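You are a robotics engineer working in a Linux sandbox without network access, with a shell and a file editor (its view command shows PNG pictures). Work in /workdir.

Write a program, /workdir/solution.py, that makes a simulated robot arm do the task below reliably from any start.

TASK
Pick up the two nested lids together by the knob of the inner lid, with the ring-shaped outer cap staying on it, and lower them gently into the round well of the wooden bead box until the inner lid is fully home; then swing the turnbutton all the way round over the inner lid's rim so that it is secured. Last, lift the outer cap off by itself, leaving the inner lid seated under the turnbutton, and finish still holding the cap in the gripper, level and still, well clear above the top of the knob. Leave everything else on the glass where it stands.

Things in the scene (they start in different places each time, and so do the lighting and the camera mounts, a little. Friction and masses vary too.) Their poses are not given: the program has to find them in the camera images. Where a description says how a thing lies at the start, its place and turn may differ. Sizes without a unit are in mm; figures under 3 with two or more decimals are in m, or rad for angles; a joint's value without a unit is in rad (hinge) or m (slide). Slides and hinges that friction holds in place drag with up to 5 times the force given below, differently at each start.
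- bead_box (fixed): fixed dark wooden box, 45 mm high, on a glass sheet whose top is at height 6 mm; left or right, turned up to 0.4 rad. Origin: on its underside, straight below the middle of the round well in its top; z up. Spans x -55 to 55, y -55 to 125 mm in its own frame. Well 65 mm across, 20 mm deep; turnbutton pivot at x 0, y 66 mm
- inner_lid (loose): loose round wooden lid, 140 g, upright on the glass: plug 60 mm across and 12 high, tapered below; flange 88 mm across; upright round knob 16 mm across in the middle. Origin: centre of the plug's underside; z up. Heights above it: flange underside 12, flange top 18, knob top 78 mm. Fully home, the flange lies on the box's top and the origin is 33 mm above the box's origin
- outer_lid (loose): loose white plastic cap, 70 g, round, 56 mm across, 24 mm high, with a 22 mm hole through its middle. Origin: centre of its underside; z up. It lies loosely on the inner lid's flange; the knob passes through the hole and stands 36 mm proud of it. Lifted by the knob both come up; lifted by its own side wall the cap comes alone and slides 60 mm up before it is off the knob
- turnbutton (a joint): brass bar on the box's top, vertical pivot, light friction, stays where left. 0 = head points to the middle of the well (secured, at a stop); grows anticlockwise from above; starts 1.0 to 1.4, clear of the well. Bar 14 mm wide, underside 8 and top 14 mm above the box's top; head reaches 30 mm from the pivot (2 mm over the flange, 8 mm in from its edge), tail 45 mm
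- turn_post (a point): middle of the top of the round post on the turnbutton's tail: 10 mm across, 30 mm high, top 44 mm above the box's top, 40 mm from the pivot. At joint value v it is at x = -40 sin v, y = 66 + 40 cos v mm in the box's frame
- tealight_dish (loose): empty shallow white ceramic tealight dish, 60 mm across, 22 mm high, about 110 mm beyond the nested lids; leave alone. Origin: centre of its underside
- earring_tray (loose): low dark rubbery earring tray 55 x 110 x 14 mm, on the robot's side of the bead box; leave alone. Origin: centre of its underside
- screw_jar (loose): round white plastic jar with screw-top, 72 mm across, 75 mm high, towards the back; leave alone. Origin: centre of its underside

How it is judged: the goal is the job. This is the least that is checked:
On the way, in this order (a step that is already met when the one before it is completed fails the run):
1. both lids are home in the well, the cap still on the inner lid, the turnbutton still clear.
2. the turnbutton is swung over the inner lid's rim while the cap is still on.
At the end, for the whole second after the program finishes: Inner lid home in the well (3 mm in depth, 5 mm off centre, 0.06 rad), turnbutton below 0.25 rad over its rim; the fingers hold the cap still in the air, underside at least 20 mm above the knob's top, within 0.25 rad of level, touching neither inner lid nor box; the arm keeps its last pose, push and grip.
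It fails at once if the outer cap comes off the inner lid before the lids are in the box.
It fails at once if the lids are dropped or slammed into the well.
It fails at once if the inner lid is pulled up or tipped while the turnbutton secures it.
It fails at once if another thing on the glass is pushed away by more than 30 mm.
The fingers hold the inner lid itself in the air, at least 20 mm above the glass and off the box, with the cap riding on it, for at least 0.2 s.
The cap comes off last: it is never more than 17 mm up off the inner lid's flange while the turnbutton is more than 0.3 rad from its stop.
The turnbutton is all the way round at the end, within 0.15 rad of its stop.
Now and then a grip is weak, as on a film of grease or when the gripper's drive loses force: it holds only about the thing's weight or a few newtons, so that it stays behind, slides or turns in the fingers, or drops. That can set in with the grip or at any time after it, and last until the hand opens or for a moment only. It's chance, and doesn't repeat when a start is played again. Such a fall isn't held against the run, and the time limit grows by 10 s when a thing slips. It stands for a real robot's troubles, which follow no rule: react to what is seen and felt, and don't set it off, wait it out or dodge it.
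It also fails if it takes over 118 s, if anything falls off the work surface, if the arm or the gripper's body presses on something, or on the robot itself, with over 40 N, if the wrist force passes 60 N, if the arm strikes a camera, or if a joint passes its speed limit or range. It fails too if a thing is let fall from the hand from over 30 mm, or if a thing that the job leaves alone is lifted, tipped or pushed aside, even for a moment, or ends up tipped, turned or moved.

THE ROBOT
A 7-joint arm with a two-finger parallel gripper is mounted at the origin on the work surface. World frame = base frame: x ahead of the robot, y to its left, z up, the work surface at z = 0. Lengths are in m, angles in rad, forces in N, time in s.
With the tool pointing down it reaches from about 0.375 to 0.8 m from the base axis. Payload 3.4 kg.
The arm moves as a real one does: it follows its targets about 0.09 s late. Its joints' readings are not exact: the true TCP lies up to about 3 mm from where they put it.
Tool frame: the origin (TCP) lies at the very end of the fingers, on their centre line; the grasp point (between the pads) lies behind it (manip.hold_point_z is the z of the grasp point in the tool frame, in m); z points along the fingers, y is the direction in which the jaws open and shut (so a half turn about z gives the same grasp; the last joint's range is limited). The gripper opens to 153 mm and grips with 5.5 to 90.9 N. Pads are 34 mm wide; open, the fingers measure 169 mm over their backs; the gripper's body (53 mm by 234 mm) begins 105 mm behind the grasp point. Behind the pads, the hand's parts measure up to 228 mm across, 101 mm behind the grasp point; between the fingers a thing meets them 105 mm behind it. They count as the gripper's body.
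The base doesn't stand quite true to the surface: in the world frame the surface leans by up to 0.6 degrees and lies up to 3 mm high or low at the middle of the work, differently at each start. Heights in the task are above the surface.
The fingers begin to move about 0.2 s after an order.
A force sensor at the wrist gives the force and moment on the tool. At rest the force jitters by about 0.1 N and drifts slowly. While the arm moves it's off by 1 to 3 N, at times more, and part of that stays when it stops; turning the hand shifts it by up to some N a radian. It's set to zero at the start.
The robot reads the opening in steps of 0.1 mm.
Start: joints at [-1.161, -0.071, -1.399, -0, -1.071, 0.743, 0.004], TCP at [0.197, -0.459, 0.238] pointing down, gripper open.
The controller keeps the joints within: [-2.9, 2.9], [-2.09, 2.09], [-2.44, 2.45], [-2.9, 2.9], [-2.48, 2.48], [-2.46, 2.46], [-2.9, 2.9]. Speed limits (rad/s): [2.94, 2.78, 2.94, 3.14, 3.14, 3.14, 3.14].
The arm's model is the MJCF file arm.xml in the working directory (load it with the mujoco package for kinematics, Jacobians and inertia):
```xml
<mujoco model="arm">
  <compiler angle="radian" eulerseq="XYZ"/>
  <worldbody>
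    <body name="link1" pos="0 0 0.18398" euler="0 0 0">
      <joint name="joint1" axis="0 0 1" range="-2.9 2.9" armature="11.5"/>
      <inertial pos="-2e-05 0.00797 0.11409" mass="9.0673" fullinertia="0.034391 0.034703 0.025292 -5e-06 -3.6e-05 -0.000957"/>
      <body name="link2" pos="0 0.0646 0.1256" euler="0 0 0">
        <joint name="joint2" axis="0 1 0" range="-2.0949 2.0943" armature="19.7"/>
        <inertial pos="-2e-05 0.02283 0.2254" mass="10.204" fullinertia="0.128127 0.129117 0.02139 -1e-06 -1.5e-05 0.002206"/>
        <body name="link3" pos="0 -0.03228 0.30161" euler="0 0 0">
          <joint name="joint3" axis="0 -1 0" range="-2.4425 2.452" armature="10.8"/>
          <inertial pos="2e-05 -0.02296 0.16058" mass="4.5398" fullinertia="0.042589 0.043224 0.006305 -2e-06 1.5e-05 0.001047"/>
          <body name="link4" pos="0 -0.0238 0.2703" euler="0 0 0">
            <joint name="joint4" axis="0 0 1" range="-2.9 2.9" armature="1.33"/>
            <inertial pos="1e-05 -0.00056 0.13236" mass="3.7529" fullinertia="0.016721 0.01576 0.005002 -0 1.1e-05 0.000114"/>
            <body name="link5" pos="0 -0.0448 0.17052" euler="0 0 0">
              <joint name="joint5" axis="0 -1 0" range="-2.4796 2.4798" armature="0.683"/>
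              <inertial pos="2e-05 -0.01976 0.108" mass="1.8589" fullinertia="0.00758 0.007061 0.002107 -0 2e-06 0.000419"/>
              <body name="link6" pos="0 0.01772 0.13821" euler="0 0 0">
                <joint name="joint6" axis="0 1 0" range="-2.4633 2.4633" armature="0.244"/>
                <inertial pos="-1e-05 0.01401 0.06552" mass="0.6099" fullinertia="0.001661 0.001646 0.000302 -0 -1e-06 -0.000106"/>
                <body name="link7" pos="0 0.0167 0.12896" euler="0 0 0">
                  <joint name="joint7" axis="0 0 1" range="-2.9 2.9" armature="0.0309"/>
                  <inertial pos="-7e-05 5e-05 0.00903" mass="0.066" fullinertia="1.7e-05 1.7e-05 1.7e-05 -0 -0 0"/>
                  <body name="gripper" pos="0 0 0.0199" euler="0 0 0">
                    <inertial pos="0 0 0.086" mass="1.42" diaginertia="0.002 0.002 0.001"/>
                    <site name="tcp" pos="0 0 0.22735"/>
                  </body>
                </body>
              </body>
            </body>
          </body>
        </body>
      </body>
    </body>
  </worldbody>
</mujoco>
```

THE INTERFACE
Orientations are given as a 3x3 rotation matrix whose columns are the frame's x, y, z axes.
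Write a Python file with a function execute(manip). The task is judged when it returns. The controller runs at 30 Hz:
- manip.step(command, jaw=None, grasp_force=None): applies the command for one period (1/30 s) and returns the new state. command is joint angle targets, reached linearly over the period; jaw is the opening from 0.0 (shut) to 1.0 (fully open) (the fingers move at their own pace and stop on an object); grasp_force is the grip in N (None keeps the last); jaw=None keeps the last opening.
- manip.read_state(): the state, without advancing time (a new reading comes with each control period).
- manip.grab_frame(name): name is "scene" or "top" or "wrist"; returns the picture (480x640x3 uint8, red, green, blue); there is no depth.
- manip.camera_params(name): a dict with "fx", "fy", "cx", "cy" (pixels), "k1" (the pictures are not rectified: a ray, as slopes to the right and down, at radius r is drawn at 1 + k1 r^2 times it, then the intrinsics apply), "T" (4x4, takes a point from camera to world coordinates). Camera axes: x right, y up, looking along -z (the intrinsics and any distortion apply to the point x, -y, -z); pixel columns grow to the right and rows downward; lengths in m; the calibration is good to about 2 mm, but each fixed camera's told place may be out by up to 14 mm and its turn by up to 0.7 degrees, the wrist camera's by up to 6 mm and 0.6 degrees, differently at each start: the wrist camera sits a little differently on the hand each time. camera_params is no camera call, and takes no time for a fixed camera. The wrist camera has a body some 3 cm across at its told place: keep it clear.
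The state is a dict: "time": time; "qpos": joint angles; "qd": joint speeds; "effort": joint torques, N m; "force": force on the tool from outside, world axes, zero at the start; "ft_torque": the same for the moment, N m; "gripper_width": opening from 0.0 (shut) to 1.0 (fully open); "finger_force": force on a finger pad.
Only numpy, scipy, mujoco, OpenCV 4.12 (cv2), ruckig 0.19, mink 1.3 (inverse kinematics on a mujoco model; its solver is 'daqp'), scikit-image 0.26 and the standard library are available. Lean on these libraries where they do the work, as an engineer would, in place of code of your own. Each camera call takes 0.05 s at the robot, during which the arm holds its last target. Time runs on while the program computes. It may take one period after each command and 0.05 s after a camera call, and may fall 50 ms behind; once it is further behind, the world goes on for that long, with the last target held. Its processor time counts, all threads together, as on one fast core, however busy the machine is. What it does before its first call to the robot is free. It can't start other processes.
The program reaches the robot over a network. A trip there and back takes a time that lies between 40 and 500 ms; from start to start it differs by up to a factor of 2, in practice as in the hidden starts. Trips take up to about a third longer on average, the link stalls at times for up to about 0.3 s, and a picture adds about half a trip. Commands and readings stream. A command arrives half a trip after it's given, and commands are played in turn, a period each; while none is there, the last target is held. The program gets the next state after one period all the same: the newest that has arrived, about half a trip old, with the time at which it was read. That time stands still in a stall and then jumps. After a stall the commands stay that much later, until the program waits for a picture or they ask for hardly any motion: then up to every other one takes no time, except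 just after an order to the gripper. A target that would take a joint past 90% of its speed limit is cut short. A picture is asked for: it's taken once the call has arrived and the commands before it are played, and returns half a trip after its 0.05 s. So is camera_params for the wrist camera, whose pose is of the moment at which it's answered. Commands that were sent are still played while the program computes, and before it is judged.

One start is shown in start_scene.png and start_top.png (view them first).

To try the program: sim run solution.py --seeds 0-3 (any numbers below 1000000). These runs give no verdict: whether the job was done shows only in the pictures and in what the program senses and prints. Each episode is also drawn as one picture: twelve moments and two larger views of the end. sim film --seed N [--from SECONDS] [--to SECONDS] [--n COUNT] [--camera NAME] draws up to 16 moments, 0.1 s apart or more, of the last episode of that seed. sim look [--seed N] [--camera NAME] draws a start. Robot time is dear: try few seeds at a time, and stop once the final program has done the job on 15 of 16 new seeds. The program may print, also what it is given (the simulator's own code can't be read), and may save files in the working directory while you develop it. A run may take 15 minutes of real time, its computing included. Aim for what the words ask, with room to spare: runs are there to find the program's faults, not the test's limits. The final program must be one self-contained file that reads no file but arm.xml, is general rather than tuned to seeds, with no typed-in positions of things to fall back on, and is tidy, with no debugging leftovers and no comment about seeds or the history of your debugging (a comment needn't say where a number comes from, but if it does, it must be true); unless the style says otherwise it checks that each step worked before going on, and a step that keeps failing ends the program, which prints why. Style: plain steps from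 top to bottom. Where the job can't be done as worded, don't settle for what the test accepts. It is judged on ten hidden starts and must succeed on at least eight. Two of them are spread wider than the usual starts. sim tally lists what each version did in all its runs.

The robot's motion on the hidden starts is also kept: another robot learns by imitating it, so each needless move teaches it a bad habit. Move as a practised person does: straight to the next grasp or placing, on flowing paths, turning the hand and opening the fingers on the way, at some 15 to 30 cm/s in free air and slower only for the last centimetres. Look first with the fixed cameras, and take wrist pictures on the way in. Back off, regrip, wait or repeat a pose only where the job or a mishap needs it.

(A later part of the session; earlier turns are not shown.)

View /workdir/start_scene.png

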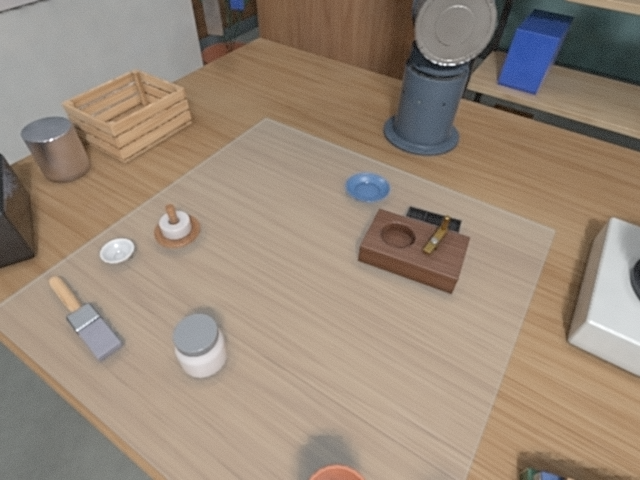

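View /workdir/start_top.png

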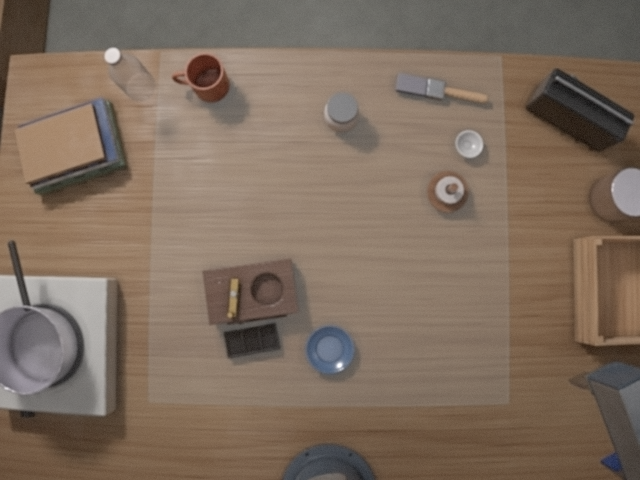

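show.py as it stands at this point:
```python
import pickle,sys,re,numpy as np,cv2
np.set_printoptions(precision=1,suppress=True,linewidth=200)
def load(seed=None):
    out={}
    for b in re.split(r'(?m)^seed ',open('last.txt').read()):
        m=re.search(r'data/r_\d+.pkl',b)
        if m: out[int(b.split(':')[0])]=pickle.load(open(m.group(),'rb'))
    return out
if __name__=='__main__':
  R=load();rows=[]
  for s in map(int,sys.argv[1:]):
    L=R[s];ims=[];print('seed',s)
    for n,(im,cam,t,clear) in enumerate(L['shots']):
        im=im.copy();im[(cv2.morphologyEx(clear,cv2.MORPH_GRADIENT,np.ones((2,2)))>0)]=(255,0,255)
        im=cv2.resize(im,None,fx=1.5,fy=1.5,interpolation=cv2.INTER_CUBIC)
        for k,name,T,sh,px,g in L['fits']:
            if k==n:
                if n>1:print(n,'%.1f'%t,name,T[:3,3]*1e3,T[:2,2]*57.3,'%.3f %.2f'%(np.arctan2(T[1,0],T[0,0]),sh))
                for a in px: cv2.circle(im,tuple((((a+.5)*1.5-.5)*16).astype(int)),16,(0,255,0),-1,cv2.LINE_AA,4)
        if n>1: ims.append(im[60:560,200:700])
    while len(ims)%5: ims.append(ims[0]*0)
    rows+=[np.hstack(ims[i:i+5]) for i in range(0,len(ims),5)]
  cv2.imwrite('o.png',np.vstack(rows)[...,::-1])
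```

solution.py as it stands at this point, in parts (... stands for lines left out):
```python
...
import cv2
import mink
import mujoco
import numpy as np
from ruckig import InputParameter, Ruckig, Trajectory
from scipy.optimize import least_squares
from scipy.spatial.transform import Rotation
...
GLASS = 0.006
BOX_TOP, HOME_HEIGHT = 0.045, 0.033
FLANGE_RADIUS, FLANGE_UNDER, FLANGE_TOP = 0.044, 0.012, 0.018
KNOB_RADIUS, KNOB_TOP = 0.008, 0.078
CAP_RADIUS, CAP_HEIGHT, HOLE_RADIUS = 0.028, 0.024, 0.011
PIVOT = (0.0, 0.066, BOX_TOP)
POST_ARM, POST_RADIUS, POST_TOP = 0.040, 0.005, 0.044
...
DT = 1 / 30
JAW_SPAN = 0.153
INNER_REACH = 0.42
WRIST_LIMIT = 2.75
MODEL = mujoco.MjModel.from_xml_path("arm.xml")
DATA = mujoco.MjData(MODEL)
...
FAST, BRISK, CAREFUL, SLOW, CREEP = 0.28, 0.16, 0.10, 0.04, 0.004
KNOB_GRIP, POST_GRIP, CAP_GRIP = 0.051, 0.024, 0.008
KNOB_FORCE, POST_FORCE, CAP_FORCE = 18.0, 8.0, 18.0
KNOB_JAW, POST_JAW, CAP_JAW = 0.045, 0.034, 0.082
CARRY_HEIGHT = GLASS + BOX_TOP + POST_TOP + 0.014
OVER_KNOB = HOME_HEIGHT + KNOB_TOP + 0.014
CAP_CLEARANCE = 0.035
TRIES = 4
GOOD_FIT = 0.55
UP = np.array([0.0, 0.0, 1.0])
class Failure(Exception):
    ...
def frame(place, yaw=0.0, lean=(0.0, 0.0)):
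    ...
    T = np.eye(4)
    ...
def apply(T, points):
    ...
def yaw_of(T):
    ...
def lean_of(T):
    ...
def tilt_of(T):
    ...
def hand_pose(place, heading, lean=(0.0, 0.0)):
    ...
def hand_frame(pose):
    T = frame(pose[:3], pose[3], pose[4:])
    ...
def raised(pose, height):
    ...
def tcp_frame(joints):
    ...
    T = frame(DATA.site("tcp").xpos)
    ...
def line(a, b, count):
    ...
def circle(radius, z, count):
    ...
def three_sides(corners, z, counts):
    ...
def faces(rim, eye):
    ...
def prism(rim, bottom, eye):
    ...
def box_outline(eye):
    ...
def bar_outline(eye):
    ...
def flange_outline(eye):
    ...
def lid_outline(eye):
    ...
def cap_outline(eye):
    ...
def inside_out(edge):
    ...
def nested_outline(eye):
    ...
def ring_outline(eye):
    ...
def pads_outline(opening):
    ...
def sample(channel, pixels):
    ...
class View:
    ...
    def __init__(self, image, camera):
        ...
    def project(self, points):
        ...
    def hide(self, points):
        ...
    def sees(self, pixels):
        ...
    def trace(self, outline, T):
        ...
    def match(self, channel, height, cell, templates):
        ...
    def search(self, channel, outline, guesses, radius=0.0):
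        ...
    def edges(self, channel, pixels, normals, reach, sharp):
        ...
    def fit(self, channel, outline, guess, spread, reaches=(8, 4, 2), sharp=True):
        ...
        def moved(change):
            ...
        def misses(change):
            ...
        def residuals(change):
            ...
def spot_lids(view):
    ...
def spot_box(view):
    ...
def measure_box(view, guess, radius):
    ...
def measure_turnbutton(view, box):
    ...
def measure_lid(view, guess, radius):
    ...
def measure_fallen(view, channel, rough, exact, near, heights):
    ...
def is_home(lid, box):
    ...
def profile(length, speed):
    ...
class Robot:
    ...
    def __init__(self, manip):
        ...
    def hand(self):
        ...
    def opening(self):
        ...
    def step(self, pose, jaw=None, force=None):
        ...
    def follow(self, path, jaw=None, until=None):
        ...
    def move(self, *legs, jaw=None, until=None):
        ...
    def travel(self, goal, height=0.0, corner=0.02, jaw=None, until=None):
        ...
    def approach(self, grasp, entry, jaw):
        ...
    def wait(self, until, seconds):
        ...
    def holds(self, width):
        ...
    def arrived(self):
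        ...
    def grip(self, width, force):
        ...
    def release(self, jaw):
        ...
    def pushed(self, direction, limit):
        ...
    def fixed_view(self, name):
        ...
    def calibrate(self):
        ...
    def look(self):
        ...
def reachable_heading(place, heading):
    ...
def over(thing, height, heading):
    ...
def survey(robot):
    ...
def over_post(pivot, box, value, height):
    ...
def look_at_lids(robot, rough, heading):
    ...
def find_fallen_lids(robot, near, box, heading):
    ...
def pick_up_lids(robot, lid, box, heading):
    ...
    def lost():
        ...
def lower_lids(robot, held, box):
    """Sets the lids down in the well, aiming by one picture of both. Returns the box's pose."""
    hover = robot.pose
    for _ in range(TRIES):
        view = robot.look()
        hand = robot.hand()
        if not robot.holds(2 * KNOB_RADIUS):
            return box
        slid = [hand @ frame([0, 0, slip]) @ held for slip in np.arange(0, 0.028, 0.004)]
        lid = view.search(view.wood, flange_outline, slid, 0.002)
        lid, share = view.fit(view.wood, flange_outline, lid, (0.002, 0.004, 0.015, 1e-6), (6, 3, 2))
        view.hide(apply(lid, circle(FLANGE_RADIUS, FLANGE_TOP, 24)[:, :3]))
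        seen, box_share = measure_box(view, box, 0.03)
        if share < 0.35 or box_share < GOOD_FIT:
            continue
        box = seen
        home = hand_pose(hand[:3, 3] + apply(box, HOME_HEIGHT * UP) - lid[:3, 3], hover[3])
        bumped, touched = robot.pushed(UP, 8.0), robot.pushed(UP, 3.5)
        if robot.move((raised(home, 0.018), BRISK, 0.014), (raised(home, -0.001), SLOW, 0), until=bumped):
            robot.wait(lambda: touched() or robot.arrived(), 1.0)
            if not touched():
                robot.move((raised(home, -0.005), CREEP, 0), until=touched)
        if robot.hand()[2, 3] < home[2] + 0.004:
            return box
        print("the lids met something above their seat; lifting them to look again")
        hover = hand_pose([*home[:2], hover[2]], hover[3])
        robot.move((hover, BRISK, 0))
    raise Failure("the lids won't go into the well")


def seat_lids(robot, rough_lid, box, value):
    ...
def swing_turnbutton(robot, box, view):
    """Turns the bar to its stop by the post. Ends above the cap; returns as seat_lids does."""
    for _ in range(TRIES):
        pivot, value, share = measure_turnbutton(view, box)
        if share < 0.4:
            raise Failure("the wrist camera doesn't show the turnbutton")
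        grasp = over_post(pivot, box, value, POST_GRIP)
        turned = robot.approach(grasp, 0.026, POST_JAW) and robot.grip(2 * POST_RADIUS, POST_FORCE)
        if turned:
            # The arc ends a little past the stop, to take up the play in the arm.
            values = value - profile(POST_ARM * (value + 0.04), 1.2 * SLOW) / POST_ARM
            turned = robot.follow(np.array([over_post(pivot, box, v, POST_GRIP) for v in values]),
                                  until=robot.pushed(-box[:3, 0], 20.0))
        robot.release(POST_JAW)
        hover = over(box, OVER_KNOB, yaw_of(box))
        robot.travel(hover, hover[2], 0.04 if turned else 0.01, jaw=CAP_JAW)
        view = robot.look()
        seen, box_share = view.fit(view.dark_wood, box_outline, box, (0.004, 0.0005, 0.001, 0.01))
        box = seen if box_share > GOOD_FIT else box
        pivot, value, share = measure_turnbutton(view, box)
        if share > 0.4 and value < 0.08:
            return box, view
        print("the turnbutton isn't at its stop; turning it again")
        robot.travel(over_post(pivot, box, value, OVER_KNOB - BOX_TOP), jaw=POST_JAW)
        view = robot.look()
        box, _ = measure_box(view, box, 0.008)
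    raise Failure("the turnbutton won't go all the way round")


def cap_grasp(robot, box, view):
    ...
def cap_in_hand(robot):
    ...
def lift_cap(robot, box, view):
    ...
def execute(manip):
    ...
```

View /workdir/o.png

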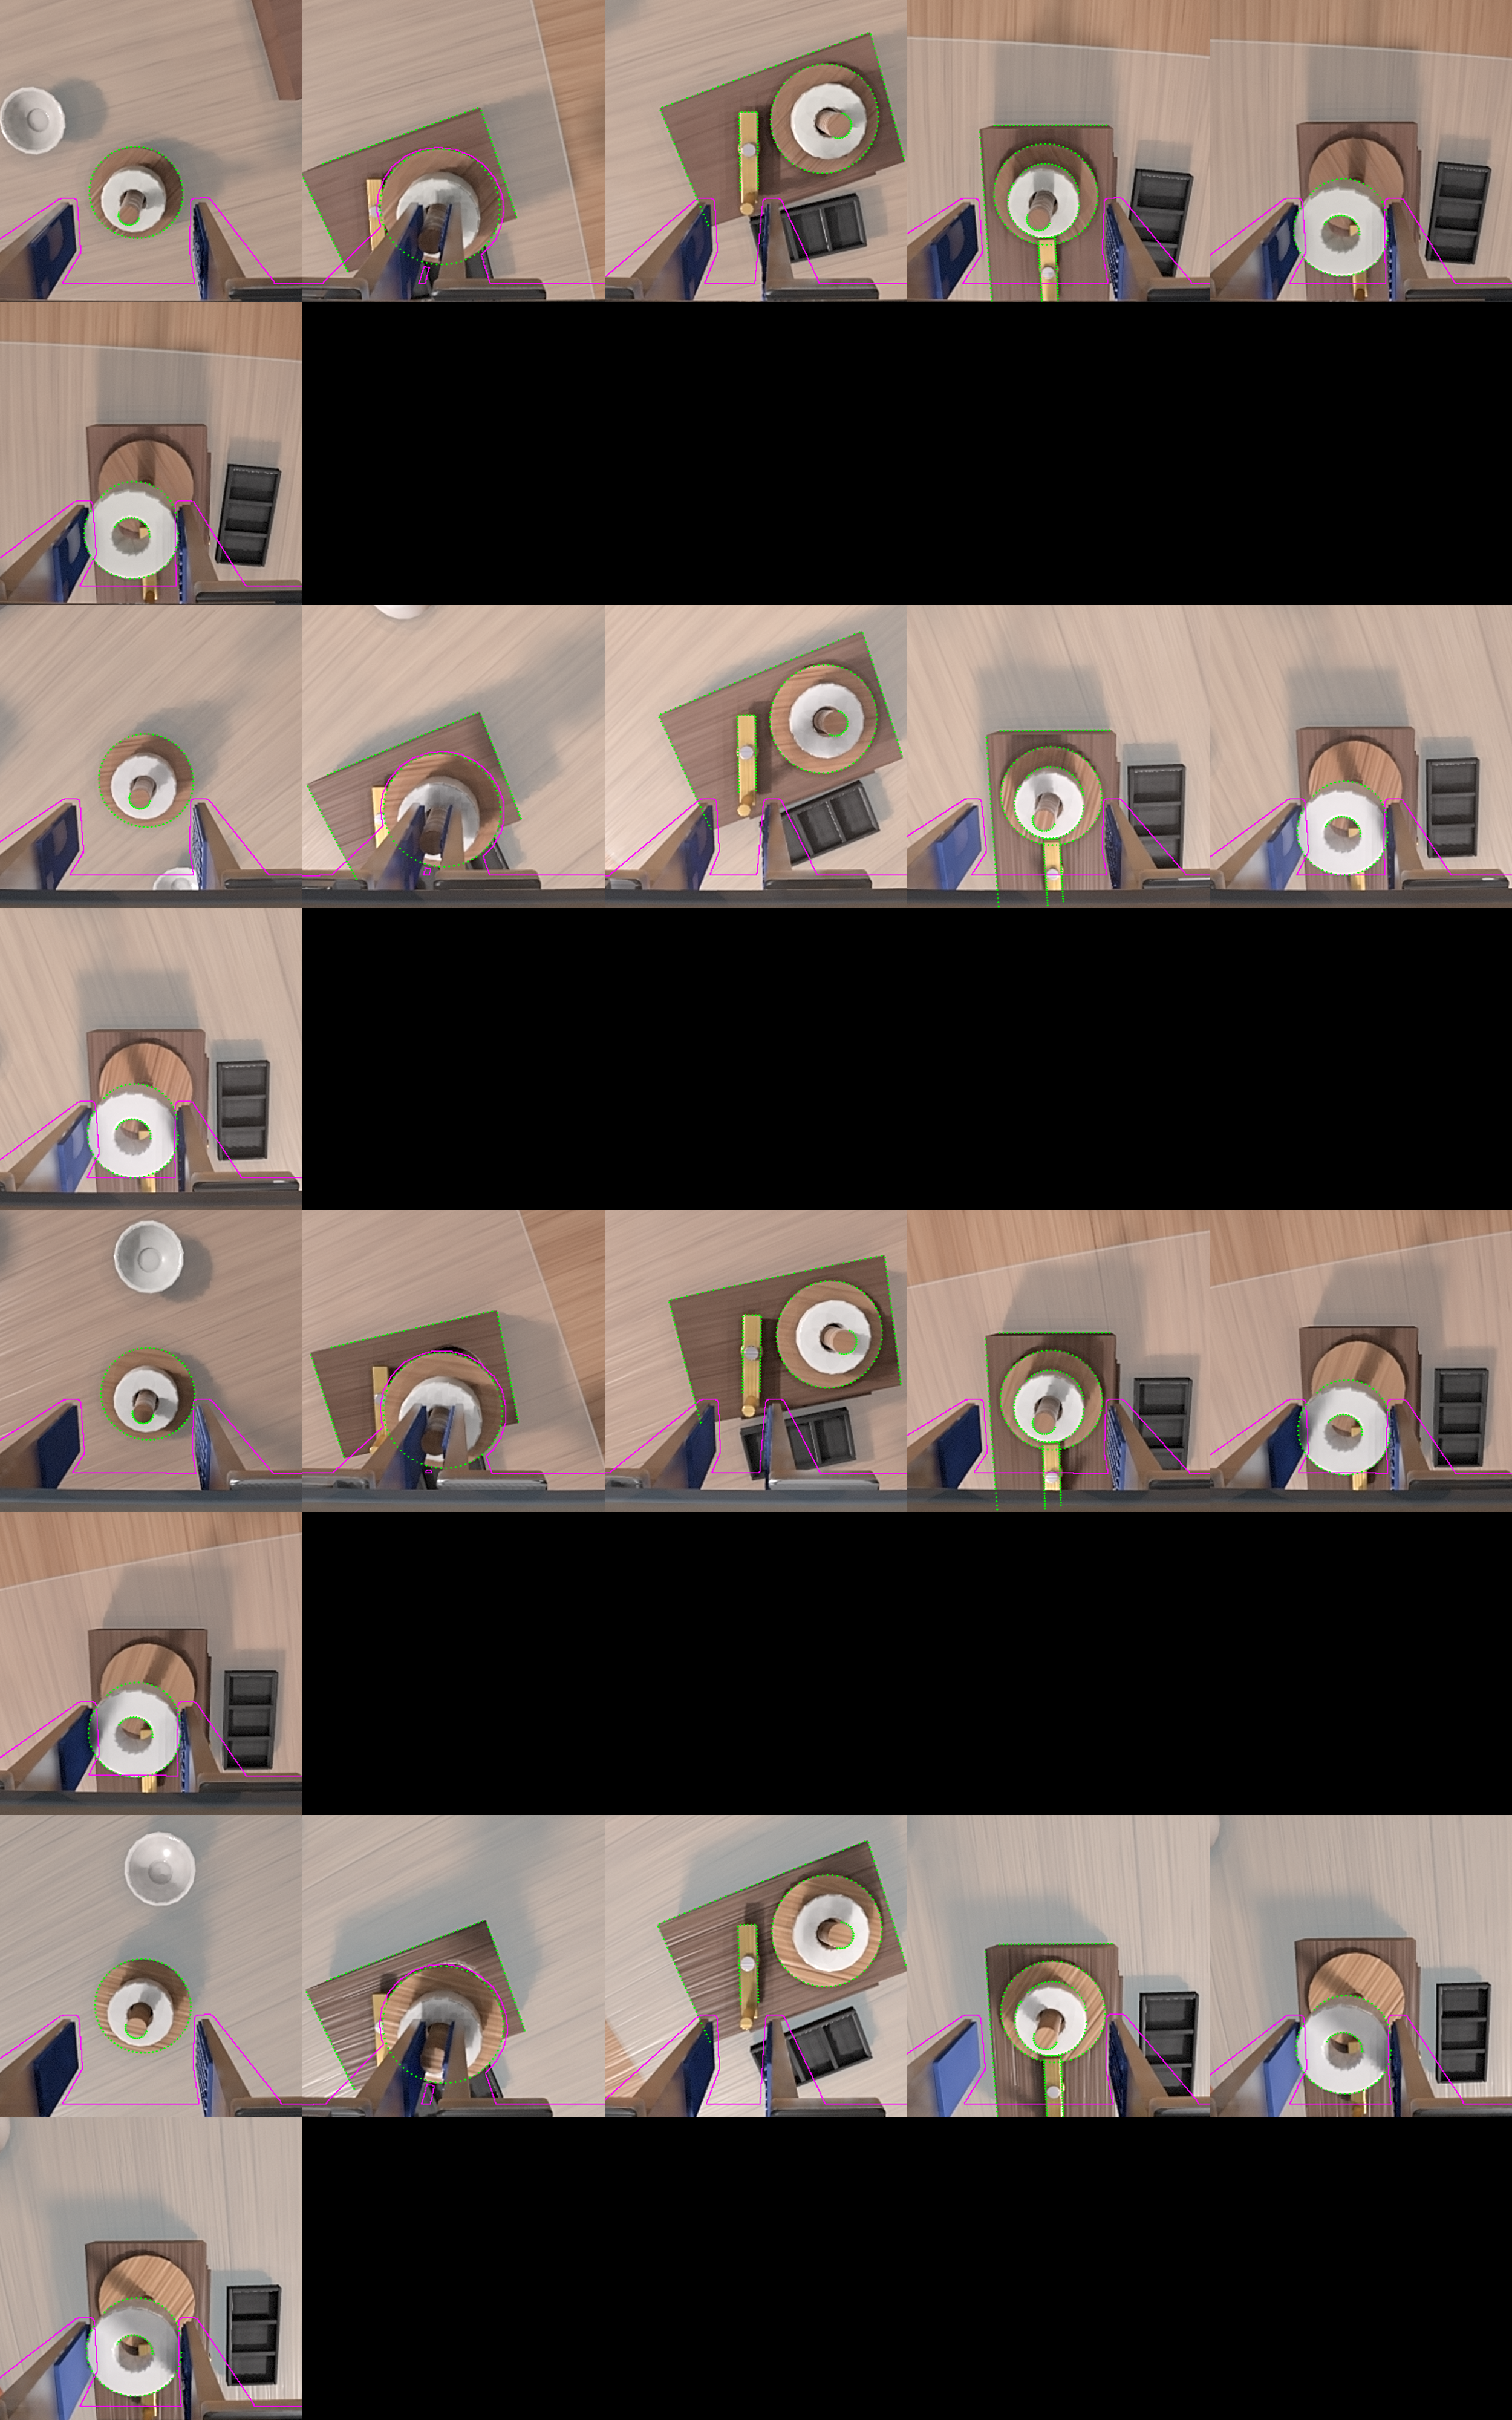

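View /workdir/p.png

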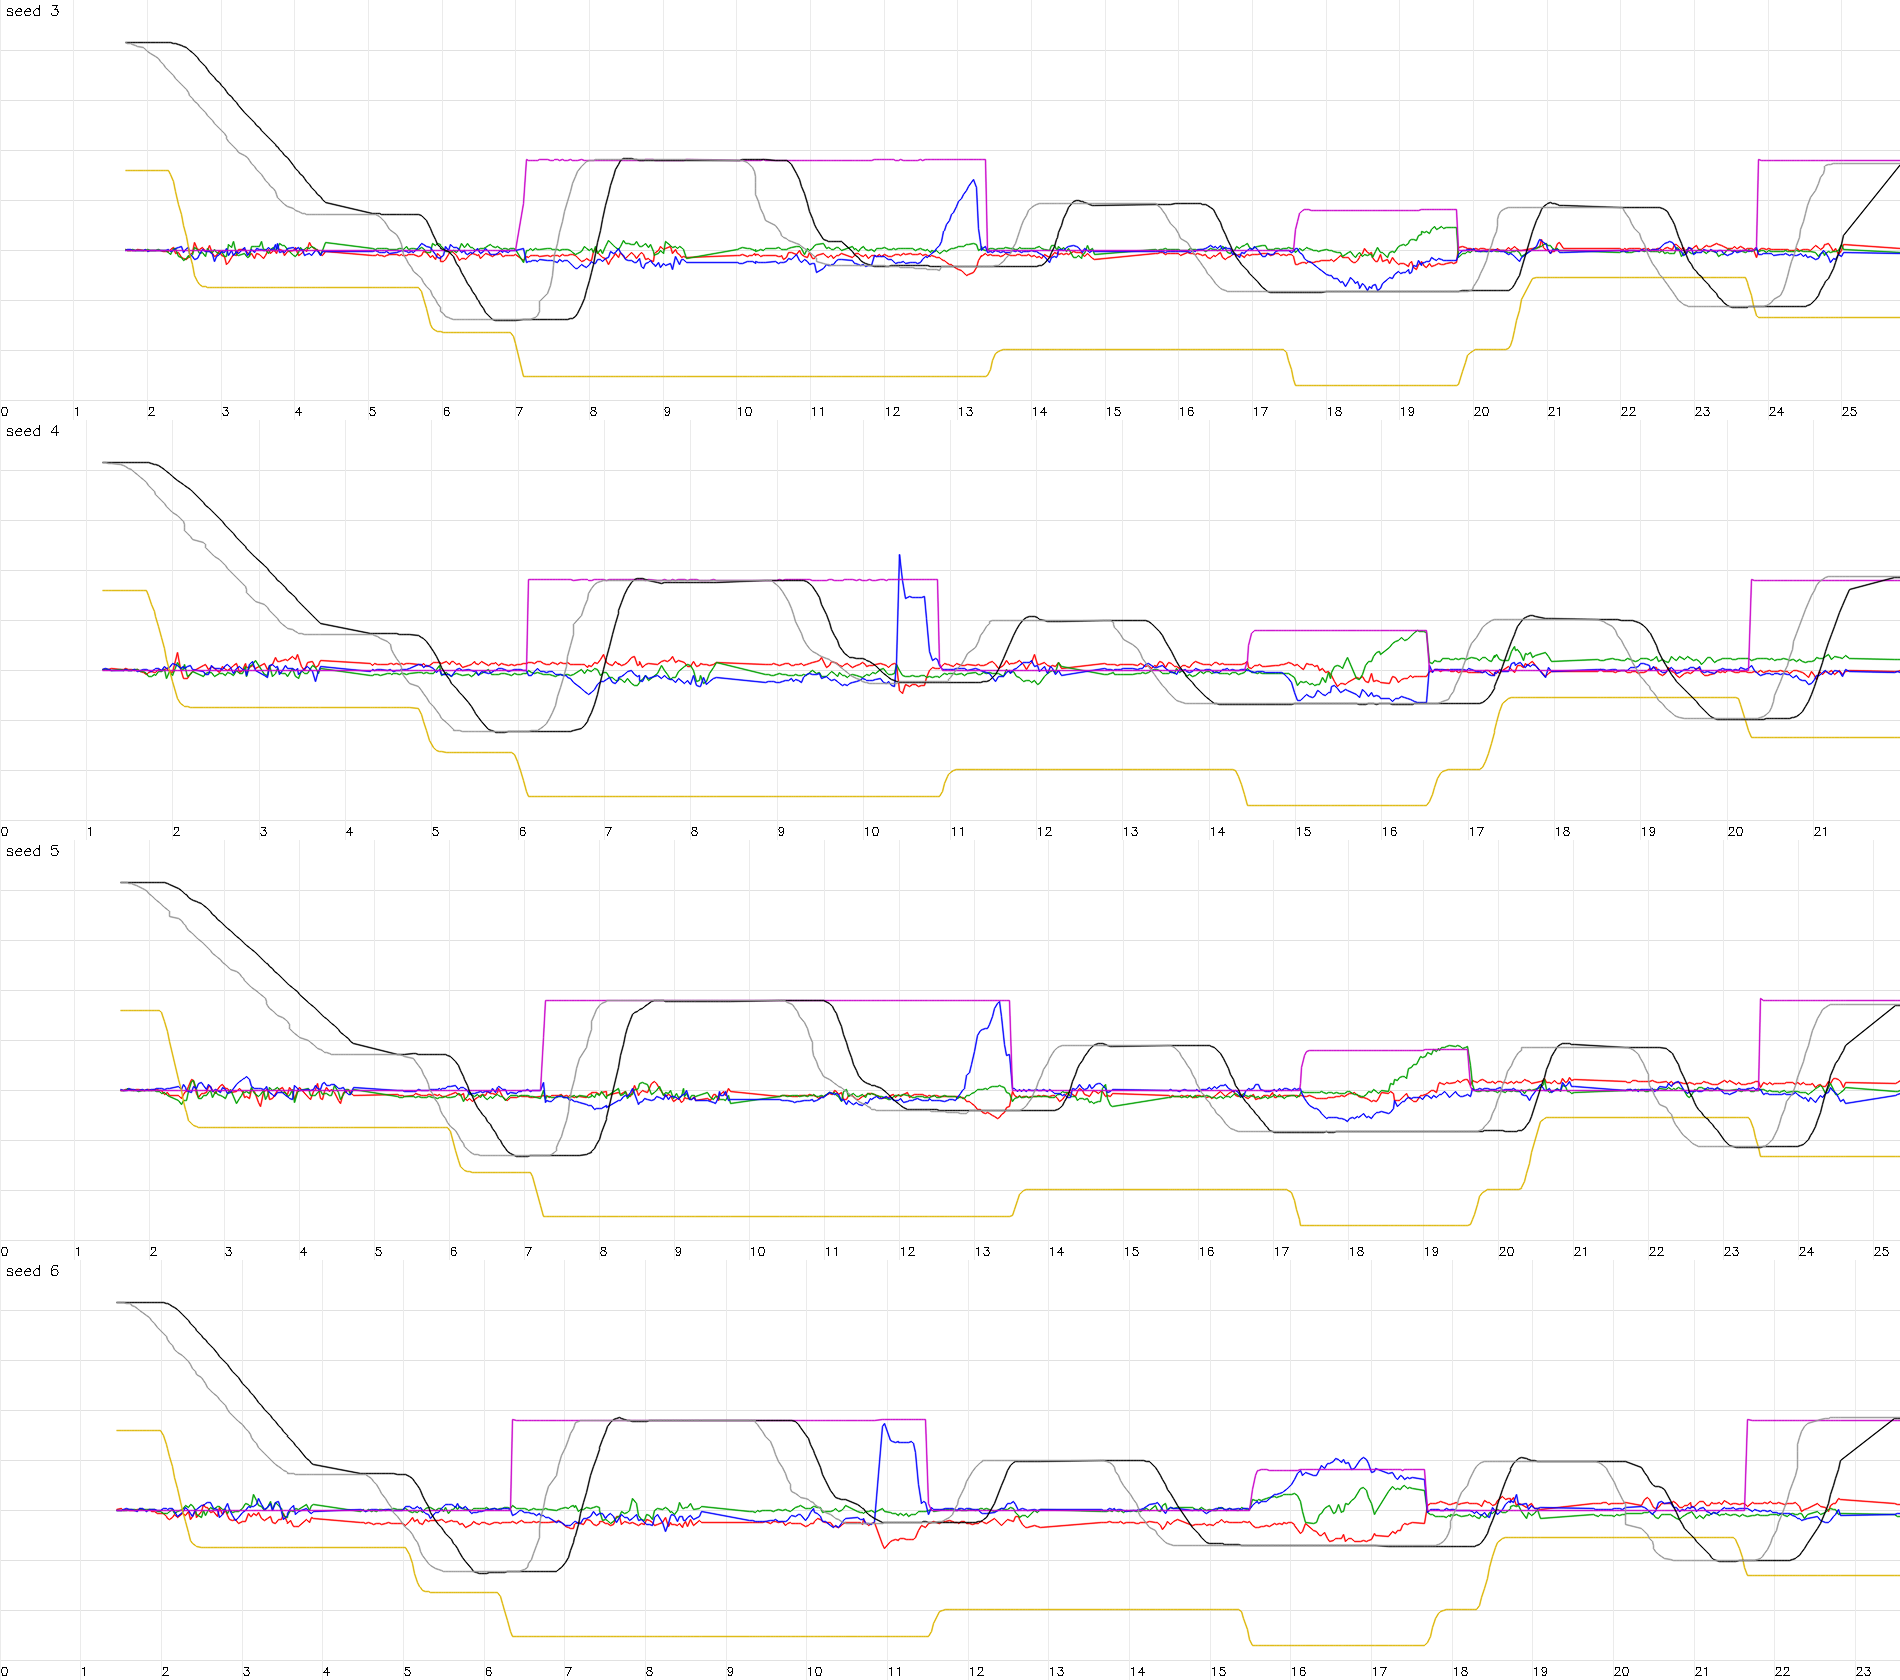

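```bash
cd /workdir; sed -i 's/(value + 0.04)/(value + 0.07)/; s/if share < 0.35 or box_share/if share < 0.25 or box_share/' solution.py
cat > inj.py <<'E'
_exec2=execute
class _M:
    """opens the fingers slightly for a moment, N steps after the grip of the chosen thing"""
    def __init__(s,m): s.m=m;s.n=None;s.tgt=None;s.done=False
    def __getattr__(s,k): return getattr(s.m,k)
    def step(s,q,jaw=None,f=None):
        w,N=_INJ
        if jaw is not None: s.tgt=jaw
        st=s.m.read_state()
        if s.n is None and abs(st['gripper_width']*.153-w)<.002 and st['finger_force']>12: s.n=0
        if s.n is not None and not s.done:
            s.n+=1
            if s.n==N: jaw=(w+.003)/.153
            if s.n==N+9: jaw=s.tgt;s.done=True
        return s.m.step(q,jaw,f)
def execute(m): _exec2(_M(m))
E
cat > goi.sh <<'E'
# args: seed:width:steps ...
rm -f l_*.txt
for a in "$@"; do IFS=: read s w n <<< "$a"; (cat solution.py wrap.py inj.py; echo "_INJ=($w,$n)") > dev_$s.py; sim run dev_$s.py --seeds $s-$s > l_$s.txt 2>&1; done
cat l_*.txt > last.txt; grep -v '^1 run' last.txt; rm dev_*.py
E
sed -i 's/%5: ims/%6: ims/; s/i:i+5\]) for i in range(0,len(ims),5)/i:i+6]) for i in range(0,len(ims),6)/; s/im\[60:560,200:700\]/cv2.resize(im[20:580,170:730],(330,330),interpolation=cv2.INTER_AREA)/' show.py
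bash goi.sh 20:.016:2 21:.016:35 22:.016:62 23:.056:3 24:.056:28; python show.py 20 21 22 23 24 >fits.txt
```

View /workdir/o.png

```text
seed 20: ran (39.9 s, 0.52 s of it while the program computed)
  peaks (forces smoothed over 0.04 s; joint_speed as a share of its limit): {'wrist_N': 26.59, 'joint_speed': 0.4}
  printed:
    the lids aren't home; looking for them to take them again
    the cap isn't firmly held; taking it again
    done: lid seated, turnbutton at its stop, cap held clear
    data/r_21941103757.pkl
seed 20 drawn, picture: /workdir/pics/film_23_20.png
seed 21: ran (39.34 s, 1.17 s of it while the program computed)
  peaks (forces smoothed over 0.04 s; joint_speed as a share of its limit): {'wrist_N': 38.82, 'joint_speed': 0.38}
  printed:
    the lids aren't home; looking for them to take them again
    the lids met something above their seat; lifting them to look again
    done: lid seated, turnbutton at its stop, cap held clear
    data/r_21981885656.pkl
seed 21 drawn, picture: /workdir/pics/film_24_21.png
seed 22: ran (23.34 s, 0.13 s of it while the program computed)
  peaks (forces smoothed over 0.04 s; joint_speed as a share of its limit): {'wrist_N': 6.36, 'joint_speed': 0.41}
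  printed:
    done: lid seated, turnbutton at its stop, cap held clear
    data/r_22021662112.pkl
seed 22 drawn, picture: /workdir/pics/film_25_22.png
seed 23: ran (29.11 s, 0.13 s of it while the program computed)
  peaks (forces smoothed over 0.04 s; joint_speed as a share of its limit): {'wrist_N': 20.55, 'joint_speed': 0.38}
  printed:
    the cap isn't firmly held; taking it again
    done: lid seated, turnbutton at its stop, cap held clear
    data/r_22049455688.pkl
seed 23 drawn, picture: /workdir/pics/film_26_23.png
seed 24: stopped at 28.88 s: the force at the wrist passed 60 N (28.88 s, 0.07 s of it while the program computed)
  peaks (forces smoothed over 0.04 s; joint_speed as a share of its limit): {'wrist_N': 71.62, 'joint_speed': 0.4}
  printed:
    the cap isn't firmly held; taking it again
    data/r_22084245857.pkl
seed 24 drawn, picture: /workdir/pics/film_27_24.png
```

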